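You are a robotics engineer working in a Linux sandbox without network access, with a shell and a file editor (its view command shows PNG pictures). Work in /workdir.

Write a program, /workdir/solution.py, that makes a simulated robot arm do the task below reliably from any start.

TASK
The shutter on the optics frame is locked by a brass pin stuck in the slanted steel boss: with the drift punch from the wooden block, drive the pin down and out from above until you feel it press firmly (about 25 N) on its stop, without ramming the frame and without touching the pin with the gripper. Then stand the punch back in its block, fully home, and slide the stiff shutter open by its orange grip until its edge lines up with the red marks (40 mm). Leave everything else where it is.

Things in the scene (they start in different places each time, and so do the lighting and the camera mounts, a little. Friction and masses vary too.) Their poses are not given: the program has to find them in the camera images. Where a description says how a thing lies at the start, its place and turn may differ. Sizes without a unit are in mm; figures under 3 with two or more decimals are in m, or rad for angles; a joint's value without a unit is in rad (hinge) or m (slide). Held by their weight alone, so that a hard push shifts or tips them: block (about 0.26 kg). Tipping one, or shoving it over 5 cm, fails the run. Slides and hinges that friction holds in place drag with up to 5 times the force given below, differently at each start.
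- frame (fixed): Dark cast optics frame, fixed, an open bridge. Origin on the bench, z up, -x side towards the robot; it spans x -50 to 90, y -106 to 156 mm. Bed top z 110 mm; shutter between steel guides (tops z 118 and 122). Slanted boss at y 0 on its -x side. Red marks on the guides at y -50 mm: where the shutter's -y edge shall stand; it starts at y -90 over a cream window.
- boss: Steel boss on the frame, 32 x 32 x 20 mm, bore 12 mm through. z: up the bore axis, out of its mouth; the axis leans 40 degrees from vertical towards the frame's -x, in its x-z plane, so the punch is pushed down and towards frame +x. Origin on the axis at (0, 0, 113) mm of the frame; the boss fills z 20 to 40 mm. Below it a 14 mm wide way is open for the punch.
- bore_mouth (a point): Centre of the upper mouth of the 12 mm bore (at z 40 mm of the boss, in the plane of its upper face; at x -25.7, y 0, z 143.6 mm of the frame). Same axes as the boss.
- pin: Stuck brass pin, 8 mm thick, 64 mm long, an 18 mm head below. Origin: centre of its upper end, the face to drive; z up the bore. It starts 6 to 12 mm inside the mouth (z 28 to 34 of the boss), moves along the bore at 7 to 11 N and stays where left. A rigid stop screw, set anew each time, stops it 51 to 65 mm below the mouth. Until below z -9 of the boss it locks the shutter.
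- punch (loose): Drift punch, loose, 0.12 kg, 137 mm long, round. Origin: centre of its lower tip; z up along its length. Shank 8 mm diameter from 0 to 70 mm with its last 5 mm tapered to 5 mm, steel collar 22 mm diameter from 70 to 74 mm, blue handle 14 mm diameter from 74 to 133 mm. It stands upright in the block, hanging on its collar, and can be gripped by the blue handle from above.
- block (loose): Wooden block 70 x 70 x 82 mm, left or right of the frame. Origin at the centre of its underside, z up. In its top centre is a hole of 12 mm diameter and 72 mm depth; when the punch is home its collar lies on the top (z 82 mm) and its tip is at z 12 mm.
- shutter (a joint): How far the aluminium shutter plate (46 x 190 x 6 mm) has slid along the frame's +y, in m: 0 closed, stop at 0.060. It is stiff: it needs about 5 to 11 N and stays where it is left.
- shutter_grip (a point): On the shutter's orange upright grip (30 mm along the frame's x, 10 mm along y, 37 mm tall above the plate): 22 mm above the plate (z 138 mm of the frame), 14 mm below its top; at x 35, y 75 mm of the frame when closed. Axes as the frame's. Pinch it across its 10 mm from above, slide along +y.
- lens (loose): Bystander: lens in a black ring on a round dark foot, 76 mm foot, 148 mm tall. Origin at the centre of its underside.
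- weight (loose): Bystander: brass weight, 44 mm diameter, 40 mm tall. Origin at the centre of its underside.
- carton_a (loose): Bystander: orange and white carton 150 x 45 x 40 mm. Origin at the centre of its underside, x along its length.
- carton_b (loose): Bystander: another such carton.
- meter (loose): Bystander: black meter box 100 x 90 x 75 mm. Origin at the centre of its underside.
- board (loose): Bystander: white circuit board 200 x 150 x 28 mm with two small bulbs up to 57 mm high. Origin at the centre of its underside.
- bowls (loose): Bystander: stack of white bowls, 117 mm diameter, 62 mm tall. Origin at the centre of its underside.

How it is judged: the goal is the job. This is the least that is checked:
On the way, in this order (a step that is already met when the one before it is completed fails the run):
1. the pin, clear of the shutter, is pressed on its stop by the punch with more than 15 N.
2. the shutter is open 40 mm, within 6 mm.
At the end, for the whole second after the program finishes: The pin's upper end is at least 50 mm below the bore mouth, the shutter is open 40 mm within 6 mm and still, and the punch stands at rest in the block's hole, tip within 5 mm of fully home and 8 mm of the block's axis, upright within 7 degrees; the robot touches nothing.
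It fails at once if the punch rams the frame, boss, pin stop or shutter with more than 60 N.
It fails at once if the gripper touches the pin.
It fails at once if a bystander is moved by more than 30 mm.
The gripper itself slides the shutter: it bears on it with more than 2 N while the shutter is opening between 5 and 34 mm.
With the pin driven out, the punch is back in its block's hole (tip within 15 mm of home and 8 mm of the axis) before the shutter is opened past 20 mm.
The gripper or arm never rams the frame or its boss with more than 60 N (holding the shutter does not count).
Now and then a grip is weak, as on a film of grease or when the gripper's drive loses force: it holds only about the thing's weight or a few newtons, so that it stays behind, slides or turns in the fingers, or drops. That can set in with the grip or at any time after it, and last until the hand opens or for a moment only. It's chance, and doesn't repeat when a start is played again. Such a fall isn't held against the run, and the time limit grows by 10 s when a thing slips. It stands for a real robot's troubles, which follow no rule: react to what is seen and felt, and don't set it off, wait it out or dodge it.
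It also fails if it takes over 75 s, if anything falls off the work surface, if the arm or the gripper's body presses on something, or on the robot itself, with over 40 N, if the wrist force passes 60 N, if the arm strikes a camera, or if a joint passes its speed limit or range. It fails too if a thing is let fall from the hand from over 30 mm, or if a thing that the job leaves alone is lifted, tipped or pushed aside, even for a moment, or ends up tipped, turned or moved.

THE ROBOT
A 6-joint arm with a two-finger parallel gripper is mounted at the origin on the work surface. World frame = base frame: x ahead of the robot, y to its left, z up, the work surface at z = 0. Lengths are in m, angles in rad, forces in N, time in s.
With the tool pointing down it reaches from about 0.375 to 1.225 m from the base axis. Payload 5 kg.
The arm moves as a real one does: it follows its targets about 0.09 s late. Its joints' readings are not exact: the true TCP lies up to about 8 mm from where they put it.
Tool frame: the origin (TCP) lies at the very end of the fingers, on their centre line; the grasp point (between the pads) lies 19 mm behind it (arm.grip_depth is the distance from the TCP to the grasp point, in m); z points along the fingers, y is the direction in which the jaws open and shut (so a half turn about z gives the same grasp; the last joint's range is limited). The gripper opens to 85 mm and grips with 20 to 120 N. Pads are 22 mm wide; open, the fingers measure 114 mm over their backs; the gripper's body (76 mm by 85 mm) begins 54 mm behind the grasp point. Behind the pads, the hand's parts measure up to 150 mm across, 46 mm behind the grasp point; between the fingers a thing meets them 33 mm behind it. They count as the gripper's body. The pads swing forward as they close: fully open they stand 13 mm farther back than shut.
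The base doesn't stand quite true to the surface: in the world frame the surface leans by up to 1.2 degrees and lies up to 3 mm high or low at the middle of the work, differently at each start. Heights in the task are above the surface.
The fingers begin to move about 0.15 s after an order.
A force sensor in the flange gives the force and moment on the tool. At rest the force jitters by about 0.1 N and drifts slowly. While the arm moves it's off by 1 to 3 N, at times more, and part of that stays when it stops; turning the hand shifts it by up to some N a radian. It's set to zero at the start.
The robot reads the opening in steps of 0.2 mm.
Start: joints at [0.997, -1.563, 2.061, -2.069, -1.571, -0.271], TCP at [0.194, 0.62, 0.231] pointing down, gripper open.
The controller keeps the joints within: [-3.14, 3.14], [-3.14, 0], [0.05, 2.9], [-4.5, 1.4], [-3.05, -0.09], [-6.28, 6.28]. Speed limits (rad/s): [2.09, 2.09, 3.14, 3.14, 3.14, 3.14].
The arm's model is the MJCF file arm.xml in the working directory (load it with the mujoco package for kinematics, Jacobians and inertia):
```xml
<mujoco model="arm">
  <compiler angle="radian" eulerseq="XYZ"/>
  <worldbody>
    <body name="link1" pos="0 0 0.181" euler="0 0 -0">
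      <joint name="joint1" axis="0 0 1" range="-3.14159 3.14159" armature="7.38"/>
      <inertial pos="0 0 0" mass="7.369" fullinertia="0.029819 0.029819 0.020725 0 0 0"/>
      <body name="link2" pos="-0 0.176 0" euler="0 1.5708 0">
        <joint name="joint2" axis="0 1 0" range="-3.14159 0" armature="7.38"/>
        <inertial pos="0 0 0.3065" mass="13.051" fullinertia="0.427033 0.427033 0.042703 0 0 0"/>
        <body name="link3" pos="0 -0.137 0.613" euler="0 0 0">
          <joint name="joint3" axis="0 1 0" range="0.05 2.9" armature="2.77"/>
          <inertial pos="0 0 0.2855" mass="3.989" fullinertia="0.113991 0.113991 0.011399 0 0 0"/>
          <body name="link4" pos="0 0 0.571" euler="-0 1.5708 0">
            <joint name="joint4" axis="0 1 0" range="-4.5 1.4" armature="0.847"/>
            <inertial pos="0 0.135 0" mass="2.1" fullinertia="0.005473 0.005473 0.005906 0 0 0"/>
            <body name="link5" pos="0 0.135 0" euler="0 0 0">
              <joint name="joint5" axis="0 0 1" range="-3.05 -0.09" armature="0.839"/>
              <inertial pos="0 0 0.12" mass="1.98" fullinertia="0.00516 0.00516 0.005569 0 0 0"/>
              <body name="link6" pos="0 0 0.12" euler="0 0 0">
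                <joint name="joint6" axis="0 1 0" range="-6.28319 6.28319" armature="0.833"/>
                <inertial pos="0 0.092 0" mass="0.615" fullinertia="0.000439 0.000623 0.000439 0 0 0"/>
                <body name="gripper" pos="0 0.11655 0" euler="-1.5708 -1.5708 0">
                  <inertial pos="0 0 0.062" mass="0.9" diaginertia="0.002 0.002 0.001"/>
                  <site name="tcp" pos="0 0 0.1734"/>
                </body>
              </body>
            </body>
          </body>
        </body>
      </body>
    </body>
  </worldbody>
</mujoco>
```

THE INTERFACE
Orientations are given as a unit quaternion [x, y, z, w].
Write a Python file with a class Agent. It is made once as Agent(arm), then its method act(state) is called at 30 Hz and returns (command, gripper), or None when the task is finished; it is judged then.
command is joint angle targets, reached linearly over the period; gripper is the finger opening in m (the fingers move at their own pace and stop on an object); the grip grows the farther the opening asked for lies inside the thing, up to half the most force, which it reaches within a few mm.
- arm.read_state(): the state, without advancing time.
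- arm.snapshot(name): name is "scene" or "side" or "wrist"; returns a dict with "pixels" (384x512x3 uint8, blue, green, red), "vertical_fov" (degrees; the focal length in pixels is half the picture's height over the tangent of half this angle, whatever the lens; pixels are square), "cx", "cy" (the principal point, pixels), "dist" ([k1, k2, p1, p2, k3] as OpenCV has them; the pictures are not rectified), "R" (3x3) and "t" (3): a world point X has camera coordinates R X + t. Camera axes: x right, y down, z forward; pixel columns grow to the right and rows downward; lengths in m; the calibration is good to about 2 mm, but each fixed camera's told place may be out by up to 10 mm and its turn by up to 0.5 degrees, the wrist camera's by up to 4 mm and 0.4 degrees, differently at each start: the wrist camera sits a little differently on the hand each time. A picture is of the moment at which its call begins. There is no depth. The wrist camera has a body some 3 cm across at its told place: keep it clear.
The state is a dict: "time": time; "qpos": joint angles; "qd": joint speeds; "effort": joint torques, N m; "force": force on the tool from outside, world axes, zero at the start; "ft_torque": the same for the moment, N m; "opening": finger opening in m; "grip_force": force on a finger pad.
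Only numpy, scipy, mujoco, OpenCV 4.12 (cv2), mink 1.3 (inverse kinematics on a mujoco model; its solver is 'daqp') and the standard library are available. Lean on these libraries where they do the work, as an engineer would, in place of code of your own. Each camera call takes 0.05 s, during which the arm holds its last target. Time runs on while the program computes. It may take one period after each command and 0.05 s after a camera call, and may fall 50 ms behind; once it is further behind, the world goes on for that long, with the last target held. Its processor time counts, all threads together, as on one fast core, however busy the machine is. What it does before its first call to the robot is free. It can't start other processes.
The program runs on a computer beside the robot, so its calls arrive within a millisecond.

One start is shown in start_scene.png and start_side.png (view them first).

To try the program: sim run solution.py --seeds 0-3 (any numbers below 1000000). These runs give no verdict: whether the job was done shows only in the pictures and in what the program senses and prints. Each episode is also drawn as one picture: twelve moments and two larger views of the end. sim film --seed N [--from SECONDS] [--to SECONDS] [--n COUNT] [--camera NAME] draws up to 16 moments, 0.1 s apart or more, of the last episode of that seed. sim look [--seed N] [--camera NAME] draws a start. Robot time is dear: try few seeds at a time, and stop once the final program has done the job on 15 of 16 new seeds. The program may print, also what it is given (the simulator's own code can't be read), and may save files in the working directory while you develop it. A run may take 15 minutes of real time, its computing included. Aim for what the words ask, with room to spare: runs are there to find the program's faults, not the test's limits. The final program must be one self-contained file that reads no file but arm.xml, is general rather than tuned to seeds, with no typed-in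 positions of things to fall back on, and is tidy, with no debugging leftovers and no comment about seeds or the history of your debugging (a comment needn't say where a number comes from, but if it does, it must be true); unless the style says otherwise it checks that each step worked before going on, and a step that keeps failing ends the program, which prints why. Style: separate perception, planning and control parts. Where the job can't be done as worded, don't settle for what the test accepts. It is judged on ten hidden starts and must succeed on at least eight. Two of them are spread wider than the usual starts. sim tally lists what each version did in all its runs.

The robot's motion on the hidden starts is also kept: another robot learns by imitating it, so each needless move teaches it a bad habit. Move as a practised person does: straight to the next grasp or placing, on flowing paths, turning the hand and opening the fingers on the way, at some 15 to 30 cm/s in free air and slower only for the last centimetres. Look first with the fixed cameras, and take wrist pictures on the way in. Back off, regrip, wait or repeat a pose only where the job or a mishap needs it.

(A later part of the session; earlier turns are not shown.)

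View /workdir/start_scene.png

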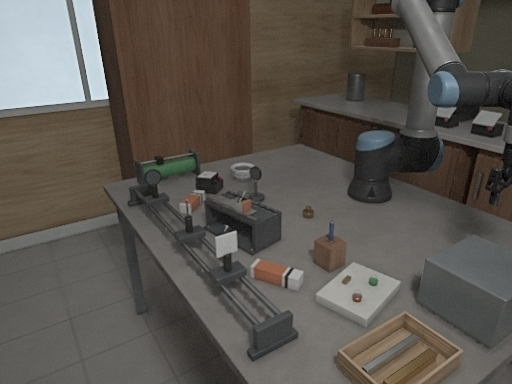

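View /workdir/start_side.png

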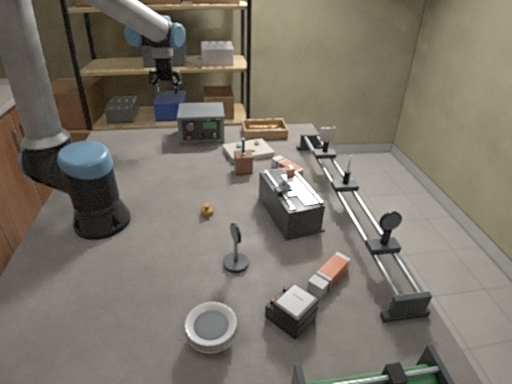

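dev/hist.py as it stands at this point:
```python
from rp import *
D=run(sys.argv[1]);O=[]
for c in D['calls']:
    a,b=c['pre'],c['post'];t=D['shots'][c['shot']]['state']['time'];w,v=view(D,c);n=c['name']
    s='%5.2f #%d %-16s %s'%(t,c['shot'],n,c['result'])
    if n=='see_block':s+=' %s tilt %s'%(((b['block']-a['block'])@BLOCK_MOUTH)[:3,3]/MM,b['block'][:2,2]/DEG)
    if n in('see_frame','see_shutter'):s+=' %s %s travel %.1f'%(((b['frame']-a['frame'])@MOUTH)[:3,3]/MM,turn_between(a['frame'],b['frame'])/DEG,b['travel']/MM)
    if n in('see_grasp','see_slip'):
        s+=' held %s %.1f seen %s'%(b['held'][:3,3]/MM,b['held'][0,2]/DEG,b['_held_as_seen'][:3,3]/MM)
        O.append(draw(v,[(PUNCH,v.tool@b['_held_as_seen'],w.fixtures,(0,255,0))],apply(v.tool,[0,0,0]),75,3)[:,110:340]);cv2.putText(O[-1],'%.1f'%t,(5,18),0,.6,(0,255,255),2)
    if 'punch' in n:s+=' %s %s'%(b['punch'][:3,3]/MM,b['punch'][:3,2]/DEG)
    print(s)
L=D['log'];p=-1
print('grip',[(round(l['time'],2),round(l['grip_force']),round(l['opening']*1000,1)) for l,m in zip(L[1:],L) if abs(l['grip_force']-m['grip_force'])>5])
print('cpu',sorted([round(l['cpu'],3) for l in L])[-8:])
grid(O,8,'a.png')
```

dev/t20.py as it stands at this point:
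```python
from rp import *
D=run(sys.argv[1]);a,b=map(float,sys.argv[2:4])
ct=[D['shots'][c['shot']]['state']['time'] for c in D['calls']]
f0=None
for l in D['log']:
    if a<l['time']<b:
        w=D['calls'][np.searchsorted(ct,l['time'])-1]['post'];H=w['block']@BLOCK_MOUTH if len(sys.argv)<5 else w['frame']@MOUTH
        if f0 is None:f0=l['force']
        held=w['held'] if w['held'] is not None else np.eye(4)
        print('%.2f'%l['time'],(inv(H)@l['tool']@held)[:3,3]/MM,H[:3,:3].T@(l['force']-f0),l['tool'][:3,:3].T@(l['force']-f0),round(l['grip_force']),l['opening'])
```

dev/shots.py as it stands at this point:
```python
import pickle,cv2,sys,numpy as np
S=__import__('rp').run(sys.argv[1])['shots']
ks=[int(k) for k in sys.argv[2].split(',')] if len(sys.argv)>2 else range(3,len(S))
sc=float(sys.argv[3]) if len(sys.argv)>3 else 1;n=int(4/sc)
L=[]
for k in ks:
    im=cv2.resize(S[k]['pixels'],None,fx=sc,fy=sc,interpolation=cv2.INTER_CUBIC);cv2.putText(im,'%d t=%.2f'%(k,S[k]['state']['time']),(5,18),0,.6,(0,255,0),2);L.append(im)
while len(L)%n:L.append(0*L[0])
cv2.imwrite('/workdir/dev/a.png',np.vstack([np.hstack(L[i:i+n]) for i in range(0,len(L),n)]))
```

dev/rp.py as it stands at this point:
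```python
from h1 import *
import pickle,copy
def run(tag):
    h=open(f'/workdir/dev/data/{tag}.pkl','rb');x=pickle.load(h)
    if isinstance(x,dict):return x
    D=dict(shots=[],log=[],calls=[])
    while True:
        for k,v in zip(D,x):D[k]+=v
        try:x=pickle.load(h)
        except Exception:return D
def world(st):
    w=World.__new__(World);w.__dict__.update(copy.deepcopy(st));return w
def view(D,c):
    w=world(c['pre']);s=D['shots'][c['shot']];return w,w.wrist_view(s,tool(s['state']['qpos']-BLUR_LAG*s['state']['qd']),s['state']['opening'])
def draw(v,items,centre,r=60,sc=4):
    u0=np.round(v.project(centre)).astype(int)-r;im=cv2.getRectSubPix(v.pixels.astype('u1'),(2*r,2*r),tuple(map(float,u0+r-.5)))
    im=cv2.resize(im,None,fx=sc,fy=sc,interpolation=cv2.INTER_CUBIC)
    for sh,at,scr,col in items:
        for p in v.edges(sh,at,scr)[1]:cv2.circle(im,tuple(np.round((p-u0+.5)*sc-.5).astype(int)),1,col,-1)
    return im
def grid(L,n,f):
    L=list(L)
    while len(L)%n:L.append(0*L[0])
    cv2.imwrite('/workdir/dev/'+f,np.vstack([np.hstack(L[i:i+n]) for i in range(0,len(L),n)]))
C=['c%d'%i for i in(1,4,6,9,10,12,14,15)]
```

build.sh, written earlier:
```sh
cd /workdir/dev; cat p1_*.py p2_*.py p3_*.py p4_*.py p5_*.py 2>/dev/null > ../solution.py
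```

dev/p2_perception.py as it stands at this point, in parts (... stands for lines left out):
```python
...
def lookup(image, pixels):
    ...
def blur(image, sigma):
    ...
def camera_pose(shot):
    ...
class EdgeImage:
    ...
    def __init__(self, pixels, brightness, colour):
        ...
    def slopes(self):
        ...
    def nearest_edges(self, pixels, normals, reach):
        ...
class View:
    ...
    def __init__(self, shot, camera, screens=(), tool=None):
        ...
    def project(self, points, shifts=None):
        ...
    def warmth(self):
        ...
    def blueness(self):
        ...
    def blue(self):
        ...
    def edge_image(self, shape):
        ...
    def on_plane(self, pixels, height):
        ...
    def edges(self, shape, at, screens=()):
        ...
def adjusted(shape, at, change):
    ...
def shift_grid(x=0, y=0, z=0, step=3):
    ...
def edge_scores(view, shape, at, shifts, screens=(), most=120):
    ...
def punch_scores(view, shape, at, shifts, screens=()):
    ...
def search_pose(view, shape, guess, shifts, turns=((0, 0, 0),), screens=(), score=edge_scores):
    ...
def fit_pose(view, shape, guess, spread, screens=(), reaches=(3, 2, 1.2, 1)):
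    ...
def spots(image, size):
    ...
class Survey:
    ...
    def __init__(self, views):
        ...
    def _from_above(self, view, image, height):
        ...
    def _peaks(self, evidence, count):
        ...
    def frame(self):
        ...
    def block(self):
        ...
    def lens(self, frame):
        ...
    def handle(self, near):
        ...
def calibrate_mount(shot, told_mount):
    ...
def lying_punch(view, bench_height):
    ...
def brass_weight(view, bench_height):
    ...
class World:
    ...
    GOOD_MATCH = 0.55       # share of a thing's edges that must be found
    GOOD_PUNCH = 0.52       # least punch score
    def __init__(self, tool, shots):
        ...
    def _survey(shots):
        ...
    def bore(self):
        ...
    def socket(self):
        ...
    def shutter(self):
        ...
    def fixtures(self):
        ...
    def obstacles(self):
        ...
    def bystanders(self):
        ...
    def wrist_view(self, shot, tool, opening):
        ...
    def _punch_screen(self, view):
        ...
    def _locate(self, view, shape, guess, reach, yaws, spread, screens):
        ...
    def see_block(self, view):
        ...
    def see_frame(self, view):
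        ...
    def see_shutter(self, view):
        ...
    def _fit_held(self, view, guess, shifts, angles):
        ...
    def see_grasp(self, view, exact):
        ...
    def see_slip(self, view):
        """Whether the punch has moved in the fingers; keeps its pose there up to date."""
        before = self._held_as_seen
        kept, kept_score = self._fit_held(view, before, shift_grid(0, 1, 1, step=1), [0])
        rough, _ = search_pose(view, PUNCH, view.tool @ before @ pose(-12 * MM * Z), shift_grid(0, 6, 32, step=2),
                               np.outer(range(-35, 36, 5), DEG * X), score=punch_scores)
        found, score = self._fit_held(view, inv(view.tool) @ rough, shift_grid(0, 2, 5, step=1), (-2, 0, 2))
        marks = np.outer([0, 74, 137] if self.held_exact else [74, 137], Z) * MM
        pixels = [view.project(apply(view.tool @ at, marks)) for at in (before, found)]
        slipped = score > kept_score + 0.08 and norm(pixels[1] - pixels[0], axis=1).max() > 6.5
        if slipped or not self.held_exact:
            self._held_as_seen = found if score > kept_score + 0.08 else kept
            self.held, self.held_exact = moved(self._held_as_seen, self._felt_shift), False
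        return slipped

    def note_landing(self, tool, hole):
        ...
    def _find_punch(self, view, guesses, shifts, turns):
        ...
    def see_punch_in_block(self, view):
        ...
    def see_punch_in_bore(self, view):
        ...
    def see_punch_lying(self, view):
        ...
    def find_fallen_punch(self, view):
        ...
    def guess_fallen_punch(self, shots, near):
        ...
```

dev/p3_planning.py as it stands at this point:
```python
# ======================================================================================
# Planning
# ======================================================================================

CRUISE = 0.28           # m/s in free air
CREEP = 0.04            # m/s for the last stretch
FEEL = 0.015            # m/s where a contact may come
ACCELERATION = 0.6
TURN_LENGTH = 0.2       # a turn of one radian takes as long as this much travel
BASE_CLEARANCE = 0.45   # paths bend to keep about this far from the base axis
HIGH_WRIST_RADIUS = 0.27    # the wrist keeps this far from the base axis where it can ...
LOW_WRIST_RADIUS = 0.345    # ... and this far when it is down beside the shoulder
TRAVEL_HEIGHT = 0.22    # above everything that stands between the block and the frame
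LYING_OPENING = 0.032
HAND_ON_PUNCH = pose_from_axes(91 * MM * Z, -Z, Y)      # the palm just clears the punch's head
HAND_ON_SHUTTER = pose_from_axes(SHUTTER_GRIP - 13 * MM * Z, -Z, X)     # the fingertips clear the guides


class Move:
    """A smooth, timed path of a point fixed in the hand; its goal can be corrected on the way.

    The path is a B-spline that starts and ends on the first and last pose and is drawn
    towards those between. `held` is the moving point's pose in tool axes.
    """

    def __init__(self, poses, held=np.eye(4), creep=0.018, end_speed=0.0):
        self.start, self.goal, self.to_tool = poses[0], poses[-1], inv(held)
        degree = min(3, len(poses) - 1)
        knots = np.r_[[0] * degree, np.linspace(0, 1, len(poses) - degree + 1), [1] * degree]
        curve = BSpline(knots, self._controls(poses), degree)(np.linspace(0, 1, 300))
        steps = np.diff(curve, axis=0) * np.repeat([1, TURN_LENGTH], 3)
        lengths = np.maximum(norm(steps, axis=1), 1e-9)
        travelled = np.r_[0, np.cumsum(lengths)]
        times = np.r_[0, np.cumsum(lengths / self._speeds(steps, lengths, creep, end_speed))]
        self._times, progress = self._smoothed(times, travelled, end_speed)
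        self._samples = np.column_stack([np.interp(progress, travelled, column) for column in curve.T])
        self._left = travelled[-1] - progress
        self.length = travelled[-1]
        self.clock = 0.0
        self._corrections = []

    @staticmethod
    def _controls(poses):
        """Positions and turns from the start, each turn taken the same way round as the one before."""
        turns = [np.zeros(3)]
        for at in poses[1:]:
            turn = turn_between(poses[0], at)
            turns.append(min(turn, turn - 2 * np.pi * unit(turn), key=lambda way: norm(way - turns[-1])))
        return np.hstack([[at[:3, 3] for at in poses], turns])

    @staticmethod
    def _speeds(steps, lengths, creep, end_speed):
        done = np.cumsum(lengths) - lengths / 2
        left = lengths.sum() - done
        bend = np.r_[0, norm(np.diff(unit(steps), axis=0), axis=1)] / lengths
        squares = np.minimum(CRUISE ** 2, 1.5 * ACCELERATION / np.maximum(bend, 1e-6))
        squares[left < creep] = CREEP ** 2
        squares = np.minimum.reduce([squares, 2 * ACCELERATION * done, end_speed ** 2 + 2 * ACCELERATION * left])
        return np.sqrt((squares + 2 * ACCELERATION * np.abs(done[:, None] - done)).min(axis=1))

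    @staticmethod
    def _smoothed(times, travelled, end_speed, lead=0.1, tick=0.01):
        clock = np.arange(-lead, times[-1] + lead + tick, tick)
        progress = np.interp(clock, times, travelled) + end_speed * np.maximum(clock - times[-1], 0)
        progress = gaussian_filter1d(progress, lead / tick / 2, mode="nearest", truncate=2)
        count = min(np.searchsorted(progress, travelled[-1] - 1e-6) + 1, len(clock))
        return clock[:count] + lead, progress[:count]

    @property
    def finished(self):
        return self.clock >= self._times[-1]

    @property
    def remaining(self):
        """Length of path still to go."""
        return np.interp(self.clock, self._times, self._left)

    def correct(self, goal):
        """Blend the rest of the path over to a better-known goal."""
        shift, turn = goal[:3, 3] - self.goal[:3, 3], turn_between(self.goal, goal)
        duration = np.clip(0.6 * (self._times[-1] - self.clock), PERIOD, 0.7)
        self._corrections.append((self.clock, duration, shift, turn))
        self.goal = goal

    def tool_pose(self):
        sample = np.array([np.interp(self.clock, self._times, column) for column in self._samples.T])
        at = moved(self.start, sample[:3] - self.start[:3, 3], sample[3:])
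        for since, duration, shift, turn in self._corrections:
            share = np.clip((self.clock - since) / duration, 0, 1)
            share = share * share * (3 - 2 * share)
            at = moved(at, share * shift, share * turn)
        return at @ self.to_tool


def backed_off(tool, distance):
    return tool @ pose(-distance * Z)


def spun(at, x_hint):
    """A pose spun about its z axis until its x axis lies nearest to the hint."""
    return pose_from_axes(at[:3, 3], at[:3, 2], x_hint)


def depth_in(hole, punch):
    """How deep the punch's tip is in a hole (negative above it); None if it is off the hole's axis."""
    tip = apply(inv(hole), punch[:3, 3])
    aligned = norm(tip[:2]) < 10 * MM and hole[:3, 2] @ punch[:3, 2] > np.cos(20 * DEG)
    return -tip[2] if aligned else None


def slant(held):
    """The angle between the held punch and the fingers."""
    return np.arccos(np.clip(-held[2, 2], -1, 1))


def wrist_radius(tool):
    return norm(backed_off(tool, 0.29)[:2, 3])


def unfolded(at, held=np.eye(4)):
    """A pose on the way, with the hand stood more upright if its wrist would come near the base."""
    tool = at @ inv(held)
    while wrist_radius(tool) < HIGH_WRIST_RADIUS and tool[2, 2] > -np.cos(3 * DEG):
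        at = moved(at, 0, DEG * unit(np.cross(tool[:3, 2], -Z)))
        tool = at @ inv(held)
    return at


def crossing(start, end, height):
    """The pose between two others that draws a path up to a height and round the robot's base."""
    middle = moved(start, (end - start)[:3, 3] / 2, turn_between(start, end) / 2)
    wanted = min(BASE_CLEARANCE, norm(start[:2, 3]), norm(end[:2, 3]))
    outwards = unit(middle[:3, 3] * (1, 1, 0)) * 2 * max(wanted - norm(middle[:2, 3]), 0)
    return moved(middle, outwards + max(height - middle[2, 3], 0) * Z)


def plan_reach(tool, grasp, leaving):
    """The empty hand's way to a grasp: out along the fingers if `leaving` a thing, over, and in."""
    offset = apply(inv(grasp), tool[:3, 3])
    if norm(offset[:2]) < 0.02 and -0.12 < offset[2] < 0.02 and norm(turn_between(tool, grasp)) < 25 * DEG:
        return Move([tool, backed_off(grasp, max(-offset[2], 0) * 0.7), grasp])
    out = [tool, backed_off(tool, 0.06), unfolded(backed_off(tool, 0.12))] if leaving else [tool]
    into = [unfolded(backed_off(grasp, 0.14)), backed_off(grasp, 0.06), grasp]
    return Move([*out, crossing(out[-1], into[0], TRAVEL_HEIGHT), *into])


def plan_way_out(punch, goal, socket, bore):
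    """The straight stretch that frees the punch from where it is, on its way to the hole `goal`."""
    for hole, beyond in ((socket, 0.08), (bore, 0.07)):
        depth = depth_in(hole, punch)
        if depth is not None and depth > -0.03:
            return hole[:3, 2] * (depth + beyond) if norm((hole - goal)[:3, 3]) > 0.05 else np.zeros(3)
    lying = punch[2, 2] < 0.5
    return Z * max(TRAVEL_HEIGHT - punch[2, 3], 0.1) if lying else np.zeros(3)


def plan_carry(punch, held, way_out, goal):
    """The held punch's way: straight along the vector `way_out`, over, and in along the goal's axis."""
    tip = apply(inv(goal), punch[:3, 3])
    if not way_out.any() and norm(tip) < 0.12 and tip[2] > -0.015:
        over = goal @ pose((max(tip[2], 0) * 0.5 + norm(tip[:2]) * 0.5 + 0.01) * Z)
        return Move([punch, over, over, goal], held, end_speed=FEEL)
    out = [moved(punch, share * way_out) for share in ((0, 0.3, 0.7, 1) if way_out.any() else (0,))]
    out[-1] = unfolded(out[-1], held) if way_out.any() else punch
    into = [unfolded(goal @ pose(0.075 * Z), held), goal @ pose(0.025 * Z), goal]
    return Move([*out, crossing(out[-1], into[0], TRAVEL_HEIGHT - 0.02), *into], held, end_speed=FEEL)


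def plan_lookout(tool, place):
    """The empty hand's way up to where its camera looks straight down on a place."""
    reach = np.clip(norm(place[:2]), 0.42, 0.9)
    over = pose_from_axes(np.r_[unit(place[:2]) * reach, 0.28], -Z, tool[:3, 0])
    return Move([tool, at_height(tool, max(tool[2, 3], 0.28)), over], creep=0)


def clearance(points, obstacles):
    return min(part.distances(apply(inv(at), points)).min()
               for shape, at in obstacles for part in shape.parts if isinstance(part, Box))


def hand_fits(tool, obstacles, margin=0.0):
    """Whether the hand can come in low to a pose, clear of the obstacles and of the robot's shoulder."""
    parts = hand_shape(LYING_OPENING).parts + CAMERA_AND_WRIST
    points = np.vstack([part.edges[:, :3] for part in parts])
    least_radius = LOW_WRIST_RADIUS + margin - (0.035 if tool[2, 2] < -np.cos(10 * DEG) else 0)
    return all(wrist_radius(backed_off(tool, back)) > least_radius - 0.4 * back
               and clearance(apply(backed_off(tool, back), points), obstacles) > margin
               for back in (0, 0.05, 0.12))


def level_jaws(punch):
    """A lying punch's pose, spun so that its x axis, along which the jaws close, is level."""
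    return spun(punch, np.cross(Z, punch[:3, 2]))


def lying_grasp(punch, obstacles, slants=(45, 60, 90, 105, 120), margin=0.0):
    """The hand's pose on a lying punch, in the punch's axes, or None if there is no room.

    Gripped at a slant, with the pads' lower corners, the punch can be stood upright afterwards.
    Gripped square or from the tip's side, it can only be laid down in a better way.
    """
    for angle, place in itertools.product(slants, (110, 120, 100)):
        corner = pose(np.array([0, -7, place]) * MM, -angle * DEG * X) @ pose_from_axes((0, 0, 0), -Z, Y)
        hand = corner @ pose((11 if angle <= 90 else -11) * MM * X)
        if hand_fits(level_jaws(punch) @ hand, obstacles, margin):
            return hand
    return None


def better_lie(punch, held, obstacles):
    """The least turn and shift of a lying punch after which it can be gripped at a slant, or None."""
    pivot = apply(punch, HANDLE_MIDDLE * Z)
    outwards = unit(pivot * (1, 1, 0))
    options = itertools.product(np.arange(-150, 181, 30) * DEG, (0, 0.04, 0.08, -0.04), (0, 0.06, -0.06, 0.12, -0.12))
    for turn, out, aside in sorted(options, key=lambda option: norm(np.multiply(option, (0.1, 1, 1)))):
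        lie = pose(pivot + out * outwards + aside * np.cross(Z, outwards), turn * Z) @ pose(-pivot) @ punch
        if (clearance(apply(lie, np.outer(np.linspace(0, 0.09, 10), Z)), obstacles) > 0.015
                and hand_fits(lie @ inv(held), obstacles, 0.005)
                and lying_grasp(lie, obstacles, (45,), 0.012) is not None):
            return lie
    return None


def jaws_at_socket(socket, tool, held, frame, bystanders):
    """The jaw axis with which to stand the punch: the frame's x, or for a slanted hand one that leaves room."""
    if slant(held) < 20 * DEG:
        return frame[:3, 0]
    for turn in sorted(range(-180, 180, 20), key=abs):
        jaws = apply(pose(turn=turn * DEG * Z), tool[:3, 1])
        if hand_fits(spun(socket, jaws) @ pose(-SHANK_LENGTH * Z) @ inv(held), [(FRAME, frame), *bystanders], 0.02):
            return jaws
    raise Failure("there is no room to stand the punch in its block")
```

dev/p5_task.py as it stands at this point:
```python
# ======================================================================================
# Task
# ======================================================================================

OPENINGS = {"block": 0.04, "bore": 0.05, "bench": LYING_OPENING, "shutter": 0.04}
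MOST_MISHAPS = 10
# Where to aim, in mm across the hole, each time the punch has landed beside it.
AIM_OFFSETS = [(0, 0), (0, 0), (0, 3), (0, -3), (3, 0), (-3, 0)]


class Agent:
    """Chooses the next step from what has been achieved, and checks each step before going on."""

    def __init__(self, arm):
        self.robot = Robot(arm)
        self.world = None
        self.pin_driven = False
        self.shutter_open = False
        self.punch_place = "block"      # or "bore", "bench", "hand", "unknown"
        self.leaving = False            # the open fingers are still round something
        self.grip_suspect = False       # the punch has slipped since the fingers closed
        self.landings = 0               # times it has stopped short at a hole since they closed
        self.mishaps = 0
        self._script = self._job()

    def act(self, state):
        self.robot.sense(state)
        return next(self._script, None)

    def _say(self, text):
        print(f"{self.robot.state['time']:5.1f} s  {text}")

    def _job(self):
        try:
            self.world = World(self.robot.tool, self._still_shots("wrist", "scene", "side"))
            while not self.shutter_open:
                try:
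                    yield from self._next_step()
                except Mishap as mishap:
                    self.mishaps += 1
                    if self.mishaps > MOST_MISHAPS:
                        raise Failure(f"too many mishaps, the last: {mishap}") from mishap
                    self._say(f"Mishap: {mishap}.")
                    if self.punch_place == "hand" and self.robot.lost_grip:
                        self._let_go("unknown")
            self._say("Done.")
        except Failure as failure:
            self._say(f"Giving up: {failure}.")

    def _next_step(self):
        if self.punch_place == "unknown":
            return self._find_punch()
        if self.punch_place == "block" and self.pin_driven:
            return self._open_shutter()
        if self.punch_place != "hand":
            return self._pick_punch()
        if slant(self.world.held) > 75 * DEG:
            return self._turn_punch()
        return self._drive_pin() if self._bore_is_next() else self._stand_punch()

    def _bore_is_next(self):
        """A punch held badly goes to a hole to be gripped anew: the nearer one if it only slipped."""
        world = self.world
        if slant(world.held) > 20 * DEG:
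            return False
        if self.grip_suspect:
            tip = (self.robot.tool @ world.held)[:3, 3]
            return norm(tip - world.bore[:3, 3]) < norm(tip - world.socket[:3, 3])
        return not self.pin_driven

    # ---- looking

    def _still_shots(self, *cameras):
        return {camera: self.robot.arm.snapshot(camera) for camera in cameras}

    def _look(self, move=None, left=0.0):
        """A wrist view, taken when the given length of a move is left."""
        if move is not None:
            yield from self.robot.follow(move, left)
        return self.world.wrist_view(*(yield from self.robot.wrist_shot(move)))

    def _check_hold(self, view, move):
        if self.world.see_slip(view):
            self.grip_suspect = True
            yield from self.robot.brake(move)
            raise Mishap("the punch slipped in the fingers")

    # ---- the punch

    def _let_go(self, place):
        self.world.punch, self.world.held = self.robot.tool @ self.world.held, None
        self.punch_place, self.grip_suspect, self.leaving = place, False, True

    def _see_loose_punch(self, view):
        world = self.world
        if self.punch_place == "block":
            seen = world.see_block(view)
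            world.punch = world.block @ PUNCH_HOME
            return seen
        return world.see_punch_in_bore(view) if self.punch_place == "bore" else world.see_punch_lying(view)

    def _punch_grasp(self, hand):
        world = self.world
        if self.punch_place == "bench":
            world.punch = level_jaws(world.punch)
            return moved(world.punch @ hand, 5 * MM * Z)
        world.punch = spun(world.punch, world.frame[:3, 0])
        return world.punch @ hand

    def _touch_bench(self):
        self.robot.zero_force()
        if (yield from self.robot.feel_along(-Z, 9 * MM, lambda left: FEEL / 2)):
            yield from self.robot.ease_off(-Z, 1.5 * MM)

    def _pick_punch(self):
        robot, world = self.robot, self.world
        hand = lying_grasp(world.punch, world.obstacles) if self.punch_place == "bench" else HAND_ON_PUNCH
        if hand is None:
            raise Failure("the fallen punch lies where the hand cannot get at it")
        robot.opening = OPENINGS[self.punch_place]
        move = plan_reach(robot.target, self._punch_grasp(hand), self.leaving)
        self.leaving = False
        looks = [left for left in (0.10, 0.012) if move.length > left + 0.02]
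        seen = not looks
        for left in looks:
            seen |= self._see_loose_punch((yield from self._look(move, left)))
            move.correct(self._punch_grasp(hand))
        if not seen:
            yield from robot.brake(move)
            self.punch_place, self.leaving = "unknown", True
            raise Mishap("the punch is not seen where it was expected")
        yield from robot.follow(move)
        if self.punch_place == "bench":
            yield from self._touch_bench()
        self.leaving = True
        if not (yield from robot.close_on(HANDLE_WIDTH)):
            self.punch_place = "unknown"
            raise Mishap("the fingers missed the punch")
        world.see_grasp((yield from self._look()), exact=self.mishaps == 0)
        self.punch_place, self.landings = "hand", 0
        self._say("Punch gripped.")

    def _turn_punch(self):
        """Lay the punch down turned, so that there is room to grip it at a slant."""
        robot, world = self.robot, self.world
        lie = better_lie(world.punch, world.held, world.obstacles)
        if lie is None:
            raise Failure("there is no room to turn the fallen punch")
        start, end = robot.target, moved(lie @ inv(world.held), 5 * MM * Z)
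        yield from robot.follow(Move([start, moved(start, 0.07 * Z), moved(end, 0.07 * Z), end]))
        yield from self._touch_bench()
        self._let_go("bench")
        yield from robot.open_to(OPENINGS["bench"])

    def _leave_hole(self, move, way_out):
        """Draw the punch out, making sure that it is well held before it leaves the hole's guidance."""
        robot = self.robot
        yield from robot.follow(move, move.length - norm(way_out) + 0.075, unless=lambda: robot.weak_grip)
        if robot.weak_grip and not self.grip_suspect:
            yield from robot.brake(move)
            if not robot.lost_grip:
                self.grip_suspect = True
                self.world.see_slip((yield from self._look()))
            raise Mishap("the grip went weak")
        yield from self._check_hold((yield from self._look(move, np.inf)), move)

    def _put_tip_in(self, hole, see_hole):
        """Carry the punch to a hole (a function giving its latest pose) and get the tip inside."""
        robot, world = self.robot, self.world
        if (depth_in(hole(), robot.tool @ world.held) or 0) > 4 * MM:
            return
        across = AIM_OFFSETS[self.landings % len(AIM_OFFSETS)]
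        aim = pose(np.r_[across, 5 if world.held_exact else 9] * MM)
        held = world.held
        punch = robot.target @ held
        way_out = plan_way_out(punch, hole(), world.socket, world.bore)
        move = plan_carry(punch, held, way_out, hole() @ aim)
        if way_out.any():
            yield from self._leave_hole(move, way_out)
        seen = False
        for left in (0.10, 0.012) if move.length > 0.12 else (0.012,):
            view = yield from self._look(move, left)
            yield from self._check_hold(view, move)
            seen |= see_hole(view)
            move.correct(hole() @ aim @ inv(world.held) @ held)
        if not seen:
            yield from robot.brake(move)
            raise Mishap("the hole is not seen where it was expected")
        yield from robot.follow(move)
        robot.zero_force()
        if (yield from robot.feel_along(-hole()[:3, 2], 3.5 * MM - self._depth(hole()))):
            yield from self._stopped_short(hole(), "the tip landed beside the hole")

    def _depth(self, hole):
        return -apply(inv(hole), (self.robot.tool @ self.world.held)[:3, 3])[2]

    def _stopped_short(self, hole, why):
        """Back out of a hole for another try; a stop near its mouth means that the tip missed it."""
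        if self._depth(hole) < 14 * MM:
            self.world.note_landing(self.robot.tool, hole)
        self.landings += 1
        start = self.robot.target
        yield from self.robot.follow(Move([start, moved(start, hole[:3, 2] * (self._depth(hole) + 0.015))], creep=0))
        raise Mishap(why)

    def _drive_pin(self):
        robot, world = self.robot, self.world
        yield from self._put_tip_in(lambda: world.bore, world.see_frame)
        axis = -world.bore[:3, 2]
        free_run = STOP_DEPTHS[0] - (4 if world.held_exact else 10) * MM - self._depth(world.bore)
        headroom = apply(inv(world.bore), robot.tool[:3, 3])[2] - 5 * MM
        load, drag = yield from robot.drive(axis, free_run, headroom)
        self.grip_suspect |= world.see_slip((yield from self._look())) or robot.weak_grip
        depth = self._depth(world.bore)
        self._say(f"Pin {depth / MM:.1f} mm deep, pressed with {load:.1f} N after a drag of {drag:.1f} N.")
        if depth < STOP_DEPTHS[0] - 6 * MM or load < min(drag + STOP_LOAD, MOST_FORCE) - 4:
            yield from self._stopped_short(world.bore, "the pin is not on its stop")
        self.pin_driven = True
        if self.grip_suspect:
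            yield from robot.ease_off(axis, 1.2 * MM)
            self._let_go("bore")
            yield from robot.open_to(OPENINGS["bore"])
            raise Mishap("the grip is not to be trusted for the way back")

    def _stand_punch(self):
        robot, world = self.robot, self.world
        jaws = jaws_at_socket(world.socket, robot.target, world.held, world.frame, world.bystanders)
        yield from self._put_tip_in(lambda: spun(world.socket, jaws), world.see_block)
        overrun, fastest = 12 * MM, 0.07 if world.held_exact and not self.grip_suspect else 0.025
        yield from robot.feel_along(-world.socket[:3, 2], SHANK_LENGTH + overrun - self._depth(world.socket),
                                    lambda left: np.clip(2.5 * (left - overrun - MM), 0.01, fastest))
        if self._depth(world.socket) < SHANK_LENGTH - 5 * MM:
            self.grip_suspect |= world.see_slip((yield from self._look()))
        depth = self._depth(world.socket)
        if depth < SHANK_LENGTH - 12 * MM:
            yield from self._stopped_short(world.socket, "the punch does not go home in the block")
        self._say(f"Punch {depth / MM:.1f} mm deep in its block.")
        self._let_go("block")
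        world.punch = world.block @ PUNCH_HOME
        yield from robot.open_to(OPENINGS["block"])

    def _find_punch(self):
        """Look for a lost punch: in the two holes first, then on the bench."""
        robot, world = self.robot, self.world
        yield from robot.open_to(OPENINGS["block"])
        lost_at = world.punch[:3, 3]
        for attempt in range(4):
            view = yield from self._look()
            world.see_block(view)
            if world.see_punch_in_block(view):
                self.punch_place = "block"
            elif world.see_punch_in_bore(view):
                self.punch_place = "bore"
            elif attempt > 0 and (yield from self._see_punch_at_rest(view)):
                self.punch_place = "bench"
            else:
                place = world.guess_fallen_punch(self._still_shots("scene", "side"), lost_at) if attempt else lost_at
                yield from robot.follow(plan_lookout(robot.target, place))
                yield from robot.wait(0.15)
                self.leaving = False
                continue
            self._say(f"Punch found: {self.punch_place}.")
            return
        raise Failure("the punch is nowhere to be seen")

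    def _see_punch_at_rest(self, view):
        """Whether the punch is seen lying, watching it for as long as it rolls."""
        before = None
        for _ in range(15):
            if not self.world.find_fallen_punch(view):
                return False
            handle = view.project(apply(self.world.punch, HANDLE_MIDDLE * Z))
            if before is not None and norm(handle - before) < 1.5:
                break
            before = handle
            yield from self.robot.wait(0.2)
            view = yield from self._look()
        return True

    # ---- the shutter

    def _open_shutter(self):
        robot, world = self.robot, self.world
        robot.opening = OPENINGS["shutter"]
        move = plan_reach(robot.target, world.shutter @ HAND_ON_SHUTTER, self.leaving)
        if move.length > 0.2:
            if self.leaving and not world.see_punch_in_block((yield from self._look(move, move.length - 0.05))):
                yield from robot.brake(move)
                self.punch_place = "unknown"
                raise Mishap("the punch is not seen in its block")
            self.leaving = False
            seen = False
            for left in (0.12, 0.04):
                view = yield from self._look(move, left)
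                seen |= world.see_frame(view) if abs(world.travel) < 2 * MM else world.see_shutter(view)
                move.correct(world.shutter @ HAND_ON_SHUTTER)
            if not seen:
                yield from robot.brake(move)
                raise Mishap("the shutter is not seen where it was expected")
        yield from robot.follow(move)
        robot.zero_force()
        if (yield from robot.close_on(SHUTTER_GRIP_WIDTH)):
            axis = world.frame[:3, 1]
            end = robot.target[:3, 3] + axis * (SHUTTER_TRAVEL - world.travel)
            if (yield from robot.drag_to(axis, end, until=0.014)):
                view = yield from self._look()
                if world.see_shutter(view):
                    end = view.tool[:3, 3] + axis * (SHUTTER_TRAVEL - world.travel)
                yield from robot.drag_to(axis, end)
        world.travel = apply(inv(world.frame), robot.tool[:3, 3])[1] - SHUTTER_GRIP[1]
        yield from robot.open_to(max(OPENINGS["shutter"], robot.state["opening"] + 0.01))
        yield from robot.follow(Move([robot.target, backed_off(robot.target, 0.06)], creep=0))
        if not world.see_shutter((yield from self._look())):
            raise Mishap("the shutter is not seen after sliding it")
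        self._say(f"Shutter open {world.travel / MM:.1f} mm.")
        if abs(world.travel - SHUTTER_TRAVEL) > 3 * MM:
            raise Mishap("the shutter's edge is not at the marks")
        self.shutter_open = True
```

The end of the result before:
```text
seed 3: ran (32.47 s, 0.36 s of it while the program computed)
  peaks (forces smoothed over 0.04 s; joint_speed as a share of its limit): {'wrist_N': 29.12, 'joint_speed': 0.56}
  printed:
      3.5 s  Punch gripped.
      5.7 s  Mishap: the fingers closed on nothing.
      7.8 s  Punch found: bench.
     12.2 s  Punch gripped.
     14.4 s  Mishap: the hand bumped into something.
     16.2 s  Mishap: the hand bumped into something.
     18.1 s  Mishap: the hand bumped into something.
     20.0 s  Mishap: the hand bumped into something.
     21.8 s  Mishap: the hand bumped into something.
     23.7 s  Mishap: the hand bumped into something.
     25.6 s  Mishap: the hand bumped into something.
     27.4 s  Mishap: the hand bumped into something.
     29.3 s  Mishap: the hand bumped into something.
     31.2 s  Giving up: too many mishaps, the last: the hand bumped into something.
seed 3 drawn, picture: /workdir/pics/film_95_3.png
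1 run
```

```bash
cd /workdir/dev && python hist.py d3 | head -24; python t20.py d3 12.3 14.3; python shots.py d3 8,9,10,11,12,13,14,15
```

View /workdir/dev/a.png

View /workdir/pics/film_95_3.png

```text
 2.12 #3 see_block        True [-0.2  3.1  5.9] tilt [-0.4 -0.2]
 2.74 #4 see_block        True [ 0.9 -1.  -0.8] tilt [-0.5 -0.4]
 3.52 #5 see_grasp        None held [-0.  -0.  91.2] 0.0 seen [-1.8  0.3 93.5]
 4.21 #6 see_slip         False held [-0.  -0.  91.2] 0.0 seen [-1.8  0.3 93.5]
 6.03 #7 see_block        False [0. 0. 0.] tilt [-0.5 -0.4]
 6.03 #7 see_punch_in_block False [464.8 -14.4 202.2] [-27.1  -1.5  50.5]
 6.03 #7 see_punch_in_bore False [464.8 -14.4 202.2] [-27.1  -1.5  50.5]
 7.28 #8 see_block        False [0. 0. 0.] tilt [-0.5 -0.4]
 7.28 #8 see_punch_in_block False [464.8 -14.4 202.2] [-27.1  -1.5  50.5]
 7.28 #8 see_punch_in_bore False [464.8 -14.4 202.2] [-27.1  -1.5  50.5]
 7.28 #8 find_fallen_punch True [465.8  16.   21.4] [-56.5   8.5  -4. ]
 7.78 #9 find_fallen_punch True [465.8  16.1  21.4] [-56.5   8.4  -4. ]
 9.62 #10 see_punch_lying  True [464.7  15.8  19.2] [-56.5   8.7  -4.1]
10.21 #11 see_punch_lying  True [463.9  15.8  14.7] [-56.5   8.5  -4. ]
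12.19 #12 see_grasp        None held [100.   -0.2 -10.7] -57.3 seen [100.   -0.2 -10.7]
grip [(3.49, 58, 12.6), (4.99, 4, 14.0), (11.79, 7, 31.9), (11.82, 18, 31.9), (11.89, 0, 31.9), (12.16, 54, 11.7), (12.88, 19, 13.0), (12.91, 10, 13.5), (12.94, 35, 12.1), (12.97, 61, 11.2)]
cpu [0.038, 0.038, 0.047, 0.048, 0.048, 0.053, 0.156, 0.302]
12.31 [-233.7 -108.8  -69.3] [0. 0. 0.] [0. 0. 0.] 58 0.01165
12.34 [-233.7 -108.8  -69.2] [-0.3 -0.4 -1.8] [0.2 0.4 1.8] 58 0.01165
12.38 [-233.7 -108.8  -69.1] [-0.2 -1.  -4.9] [0.6 0.3 5. ] 58 0.01165
12.41 [-233.7 -108.7  -68.9] [-0.4 -1.4 -5.9] [0.9 0.6 5.9] 58 0.01165
12.44 [-233.7 -108.6  -68.2] [-0.2 -1.1 -6.4] [0.6 0.4 6.5] 58 0.01165
12.47 [-233.8 -108.6  -67.2] [-0.8 -0.6 -6.8] [0.  0.8 6.8] 58 0.01165
12.51 [-233.8 -108.6  -65.5] [-0.  -0.4 -6.7] [-0.   0.   6.7] 58 0.01165
12.54 [-234.  -108.7  -63.3] [ 0.1 -1.2 -6.5] [0.8 0.1 6.6] 58 0.01165
12.57 [-234.4 -108.9  -60.5] [ 0.4 -1.2 -7. ] [ 0.9 -0.2  7. ] 58 0.01165
12.61 [-234.9 -109.3  -57.2] [-0.5 -1.  -7.1] [0.5 0.6 7.2] 58 0.01165
12.64 [-235.7 -109.8  -53.4] [-1.1 -1.9 -5.8] [1.4 1.4 5.9] 58 0.01165
12.68 [-236.9 -110.6  -49.4] [ 0.4 -0.8 -5.8] [ 0.5 -0.3  5.9] 58 0.01165
12.71 [-238.4 -111.5  -45.2] [ 1.3 -0.9 -5.8] [ 0.7 -1.2  5.8] 58 0.01165
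12.74 [-240.3 -112.6  -41. ] [ 0.5 -0.9 -6.1] [ 0.6 -0.4  6.2] 58 0.01165
12.78 [-242.7 -113.8  -36.9] [-0.3 -1.  -5.6] [0.6 0.3 5.6] 58 0.01165
12.81 [-245.4 -115.2  -33. ] [-0.3 -0.7 -4.4] [0.4 0.3 4.5] 58 0.011417
12.84 [-248.5 -116.5  -29.4] [-0.9 -0.1 -5.1] [-0.2  0.9  5.1] 58 0.011417
12.88 [-251.9 -117.8  -26.2] [-0.8 -0.7 -5.1] [0.4 0.7 5.2] 19 0.013048
12.91 [-255.5 -119.1  -23.4] [ 0.6 -2.3 -5.5] [ 1.9 -0.7  5.6] 10 0.013514
12.94 [-259.3 -120.2  -21. ] [ 1.  -2.1 -6.1] [ 1.6 -1.2  6.2] 35 0.012116
12.97 [-263.1 -121.1  -19. ] [ 0.7 -0.9 -5.5] [ 0.5 -0.9  5.5] 61 0.011184
13.01 [-266.9 -121.8  -17.6] [-0.1 -0.7 -4.8] [ 0.4 -0.1  4.9] 61 0.011184
13.04 [-270.8 -122.3  -16.4] [-1.  -1.1 -4.5] [1.  0.7 4.6] 61 0.011184
13.07 [-274.6 -122.7  -15.7] [-2.1 -0.9 -4.3] [1.2 1.8 4.4] 61 0.011184
13.11 [-278.4 -122.8  -15.3] [-1.6 -0.  -5.1] [0.2 1.5 5.1] 61 0.011184
13.14 [-282.1 -122.7  -15.3] [-0.4 -0.4 -5.2] [0.2 0.2 5.2] 61 0.011184
13.18 [-285.8 -122.5  -15.7] [-0.6 -0.8 -5.3] [0.6 0.2 5.4] 61 0.011184
13.21 [-289.3 -122.   -16.4] [-0.4  1.1 -4.8] [-1.1  0.8  4.7] 61 0.011184
13.24 [-292.7 -121.4  -17.5] [-2.   0.7 -4.9] [0.1 2.1 5. ] 61 0.011184
13.28 [-296.  -120.7  -19. ] [-3.3 -0.6 -4.7] [1.9 2.4 4.9] 61 0.011184
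13.31 [-298.9 -119.8  -20.9] [-2.   0.5 -3.9] [0.5 1.9 4. ] 61 0.011184
13.34 [-301.6 -118.9  -23.1] [-1.7  0.1 -2.5] [0.8 1.4 2.6] 61 0.011184
13.38 [-304.  -117.9  -25.6] [-1.3 -2.6 -2.5] [ 2.7 -0.6  2.7] 61 0.011184
13.41 [-306.1 -116.9  -28.3] [-1.8 -0.5 -4. ] [1.3 1.  4.1] 61 0.011184
13.44 [-307.9 -116.   -31.1] [-0.7 -0.5 -5. ] [0.4 0.1 5. ] 61 0.011184
13.47 [-309.4 -115.1  -34. ] [-0.9 -1.5 -4.8] [ 1.4 -0.5  4.9] 61 0.011184
13.51 [-310.6 -114.4  -36.8] [ 0.2 -0.9 -5.7] [ 0.1 -0.9  5.8] 61 0.011184
13.54 [-311.6 -113.7  -39.6] [-1.9  0.8 -7.2] [0.3 1.8 7.3] 61 0.011184
13.57 [-312.4 -113.1  -42.1] [-1.5  0.2 -7.5] [0.4 1.1 7.6] 61 0.011184
13.61 [-313.  -112.7  -44.4] [-1.6 -0.2 -7.2] [0.8 0.9 7.3] 61 0.011184
13.64 [-313.5 -112.3  -46.4] [-0.9 -1.1 -5.1] [ 1.  -0.3  5.2] 61 0.011184
13.68 [-313.8 -112.   -48.1] [-1.4 -0.1 -5.3] [0.7 0.8 5.4] 61 0.011184
13.71 [-314.1 -111.8  -49.5] [-1.4  0.  -5.4] [0.6 0.9 5.5] 61 0.011184
13.74 [-314.3 -111.7  -50.9] [-2.   0.1 -4.6] [1.1 1.4 4.7] 61 0.011184
13.78 [-314.5 -111.5  -52.1] [-1.9  0.1 -3.8] [1.1 1.3 3.9] 61 0.011184
13.81 [-314.7 -111.4  -53.3] [-2.   0.3 -4.2] [1.  1.5 4.3] 61 0.011184
13.84 [-314.8 -111.3  -54.6] [-1.5 -0.2 -5. ] [0.9 0.8 5.1] 61 0.011184
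13.88 [-315.  -111.3  -55.8] [-2.  -0.1 -5.2] [1.1 1.2 5.3] 61 0.011184
13.91 [-315.1 -111.2  -57.1] [-1.  -0.3 -5.2] [0.6 0.4 5.3] 61 0.011184
13.94 [-315.2 -111.1  -58.4] [-1.   0.5 -4.8] [0.1 1.  4.9] 61 0.011184
13.97 [-315.2 -111.1  -59.7] [-0.7  0.6 -5.3] [-0.2  0.9  5.3] 61 0.011184
14.01 [-315.3 -111.   -61. ] [-1.1  0.2 -4.6] [0.4 0.8 4.7] 61 0.011184
14.04 [-315.3 -111.   -62.1] [1.9 4.4 8.4] [-3.7  2.2 -8.7] 63 0.011184
14.07 [-315.3 -111.2  -63. ] [ 3.   7.2 17.7] [ -5.8   3.6 -18.1] 64 0.011184
14.11 [-315.3 -111.5  -63.4] [ 4.5  5.4 18.5] [ -5.6   1.3 -18.9] 64 0.011184
14.14 [-315.4 -111.6  -62.4] [-4.  -1.1  2.4] [ 3.9  1.8 -2.1] 62 0.011184
14.18 [-315.4 -111.5  -60.7] [-1.  -0.2 -5.3] [0.5 0.5 5.4] 61 0.011184
14.21 [-315.2 -111.2  -59.3] [-1.3  0.3 -4.6] [0.4 1.  4.7] 61 0.011184
14.24 [-315.1 -111.2  -58.2] [-1.3 -0.  -5.6] [0.6 0.8 5.7] 61 0.011184
14.28 [-315.1 -111.2  -57.6] [-0.9 -0.  -5.7] [0.3 0.5 5.7] 61 0.011184
Traceback (most recent call last):
  File "/workdir/dev/shots.py", line 7, in <module>
    im=cv2.resize(S[k]['pixels'],None,fx=sc,fy=sc,interpolation=cv2.INTER_CUBIC);cv2.putText(im,'%d t=%.2f'%(k,S[k]['state']['time']),(5,18),0,.6,(0,255,0),2);L.append(im)
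                  ~^^^
IndexError: list index out of range
```

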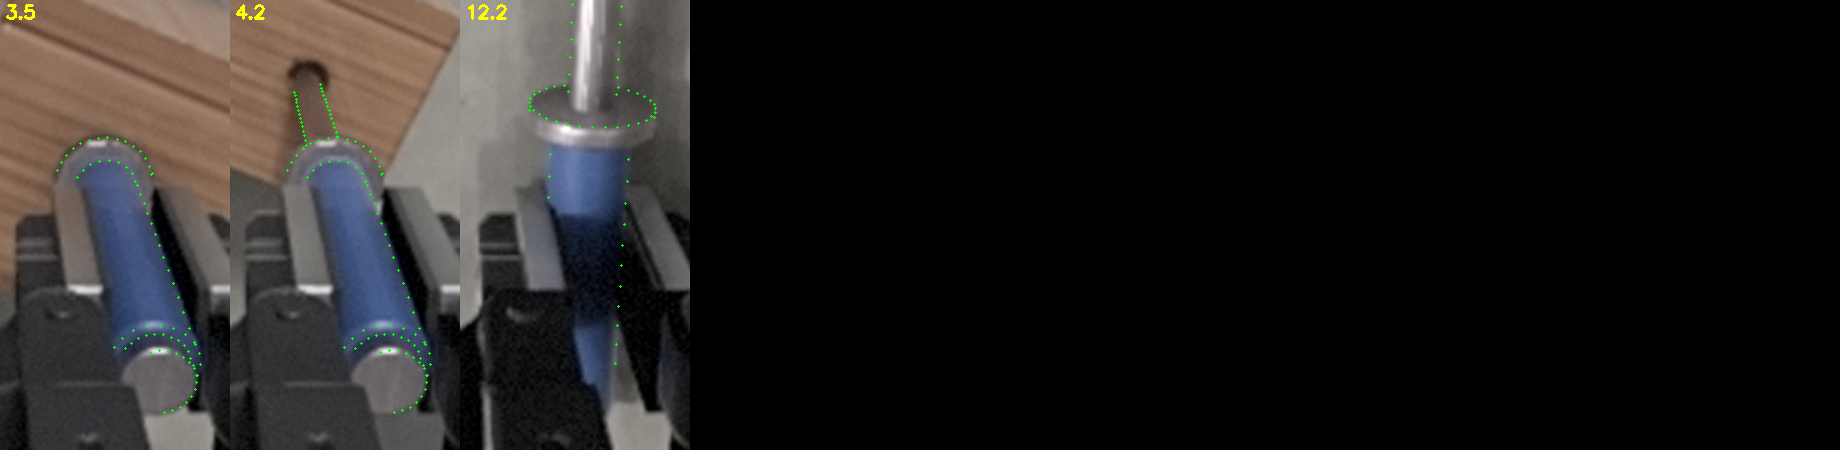

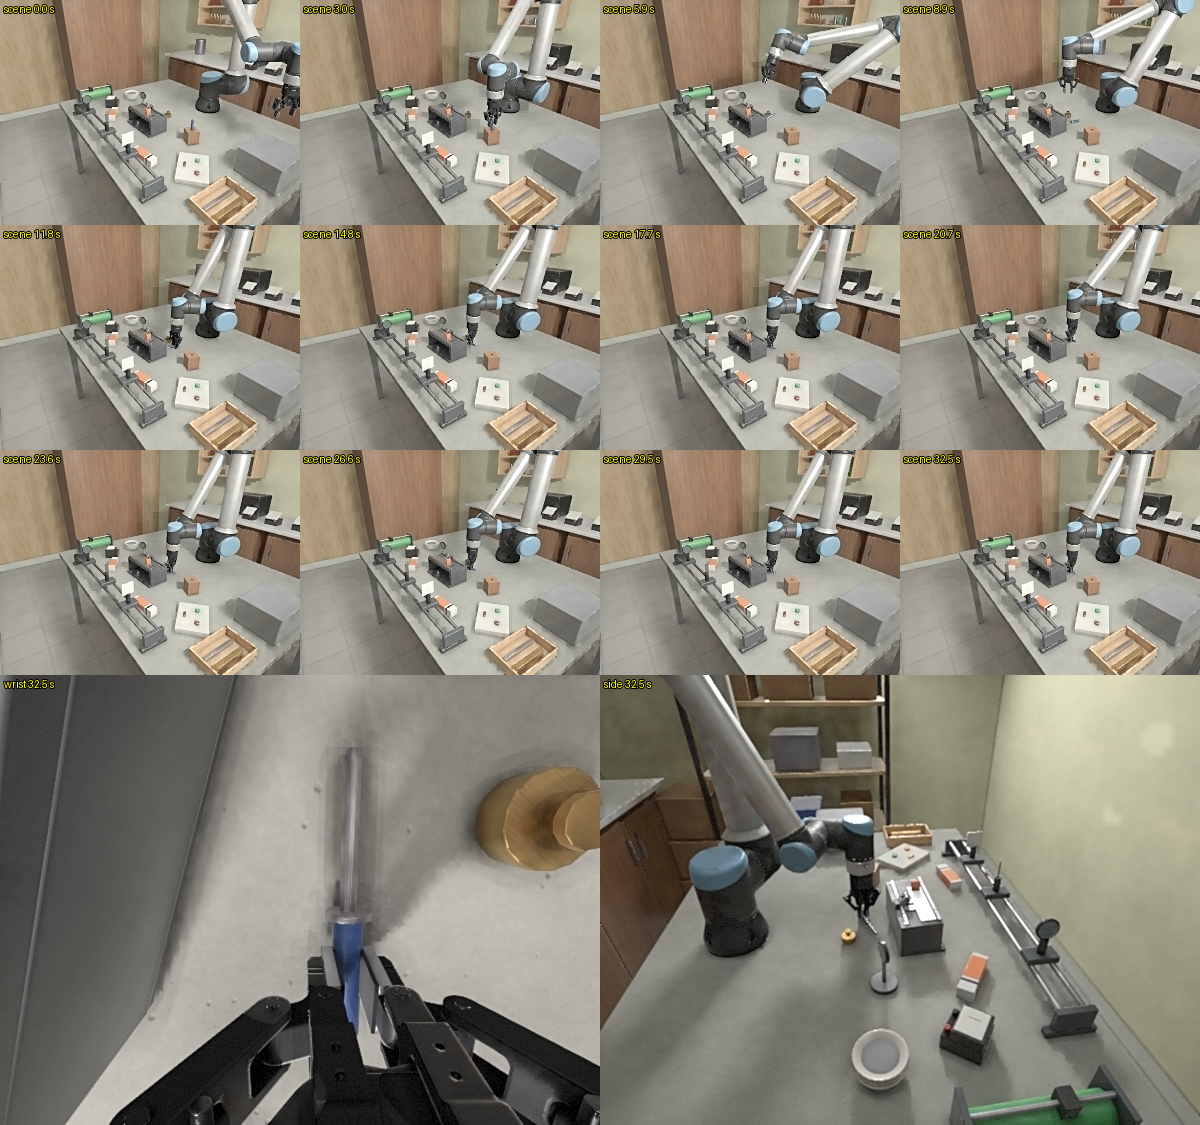

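```bash
cd /workdir && cat > dev/ed.py <<'E'
def sub(p,pairs):
    p='/workdir/dev/'+p;s=open(p).read()
    for a,b in pairs:
        assert s.count(a)==1,(p,a,s.count(a))
        s=s.replace(a,b)
    open(p,'w').write(s)
P1,P2,P3,P4,P5='p1_geometry.py p2_perception.py p3_planning.py p4_control.py p5_task.py'.split()
E
cd dev; python - <<'E'
from ed import *
sub(P2,[("""        rough, _ = search_pose(view, PUNCH, view.tool @ before @ pose(-12 * MM * Z), shift_grid(0, 6, 32, step=2),
                               np.outer(range(-35, 36, 5), DEG * X), score=punch_scores)
""","""        to_fingers = round(np.arctan2(-before[0, 2], -before[2, 2]) / DEG)
        swings = range(min(to_fingers, 0) - 35, max(to_fingers, 0) + 36, 5)
        rough, _ = search_pose(view, PUNCH, view.tool @ before, shift_grid(0, 6, 32, step=2) - 12 * MM * Z,
                               np.outer(swings, DEG * X), score=punch_scores)
""")])
sub(P3,[("""    lying = punch[2, 2] < 0.5
    return Z * max(TRAVEL_HEIGHT - punch[2, 3], 0.1) if lying else np.zeros(3)
""","""    return Z * (TRAVEL_HEIGHT - punch[2, 3]) if punch[2, 3] < 0.08 else np.zeros(3)
""")])
sub(P5,[("""                    if self.punch_place == "hand" and self.robot.lost_grip:
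                        self._let_go("unknown")
""","""                    if self.punch_place == "hand" and self.robot.lost_grip:
                        self._let_go("unknown")
                    elif self.punch_place == "hand":
                        self.grip_suspect |= self.world.see_slip((yield from self._look()))
"""),
("""        yield from robot.follow(Move([start, moved(start, 0.07 * Z), moved(end, 0.07 * Z), end]))
""","""        move = Move([start, moved(start, 0.1 * Z), moved(end, 0.1 * Z), end])
        yield from self._check_hold((yield from self._look(move, 0.06)), move)
        yield from robot.follow(move)
"""),
("""            if not robot.lost_grip:
                self.grip_suspect = True
                self.world.see_slip((yield from self._look()))
            raise""","""            self.grip_suspect = True
            raise"""),
])
E
sh build.sh; cd /workdir; sh dev/build.sh; cd dev; cat t10.py; python - <<'E'
from rp import *
D=run('d3');h=D['calls'][-1]['post']['held'];print(h)
a=np.arctan2(-h[0,2],-h[2,2]);print(a/DEG,adjusted(PUNCH,h,np.r_[0,0,0,a,0,0])[:3,2])
E
python t10.py
```

```text
from rp import *
import time
rng=np.random.default_rng(0)
for tag in C:
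    D=run(tag);cs=[c for c in D['calls'] if c['name']=='see_held_punch'][:8]
    w,v=view(D,cs[0]);w.punch=v.tool@w.held;w.see_grasp(v,True);ref=w._held_as_seen;H=w.held;out=[];rec=[]
    for c in cs[1:]:
        w,v=view(D,c);w.held=H;w._held_as_seen=ref;w.held_exact=True;t=time.time();out.append(int(w.see_slip(v)));dt=time.time()-t
        # pretend that the punch sat elsewhere before
        for sl,an in((-6,0),(12,0),(5,10),(0,-6)):
            w.held=w._held_as_seen=adjusted(PUNCH,ref,np.r_[0,0,sl*MM,an*DEG,0,0]);w.held_exact=True;s=w.see_slip(v)
            rec.append(np.r_[s,np.abs((w.held-ref)[[0,2],3])/MM])
    rec=np.array(rec);print(tag,out,'detected',rec[:,0].mean(),'tip err x,z med',np.median(rec[:,1:],0),'max',rec[:,1:].max(0),'%.3f'%dt)
[[ 0.  -0.  -1.   0.1]
 [ 1.   0.   0.  -0. ]
 [-0.  -1.   0.  -0. ]
 [ 0.   0.   0.   1. ]]
90.05179799218834 [ 0. -0.  1.]
Traceback (most recent call last):
  File "/workdir/dev/t10.py", line 11, in <module>
    w.held=w._held_as_seen=adjusted(PUNCH,ref,np.r_[0,0,sl*MM,an*DEG,0,0]);w.held_exact=True;s=w.see_slip(v)
                                                                                               ~~~~~~~~~~^^^
  File "/workdir/solution.py", line 668, in see_slip
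    self.held, self.held_exact = moved(self._held_as_seen, self._felt_shift), False
                                                           ^^^^^^^^^^^^^^^^
AttributeError: 'World' object has no attribute '_felt_shift'
```

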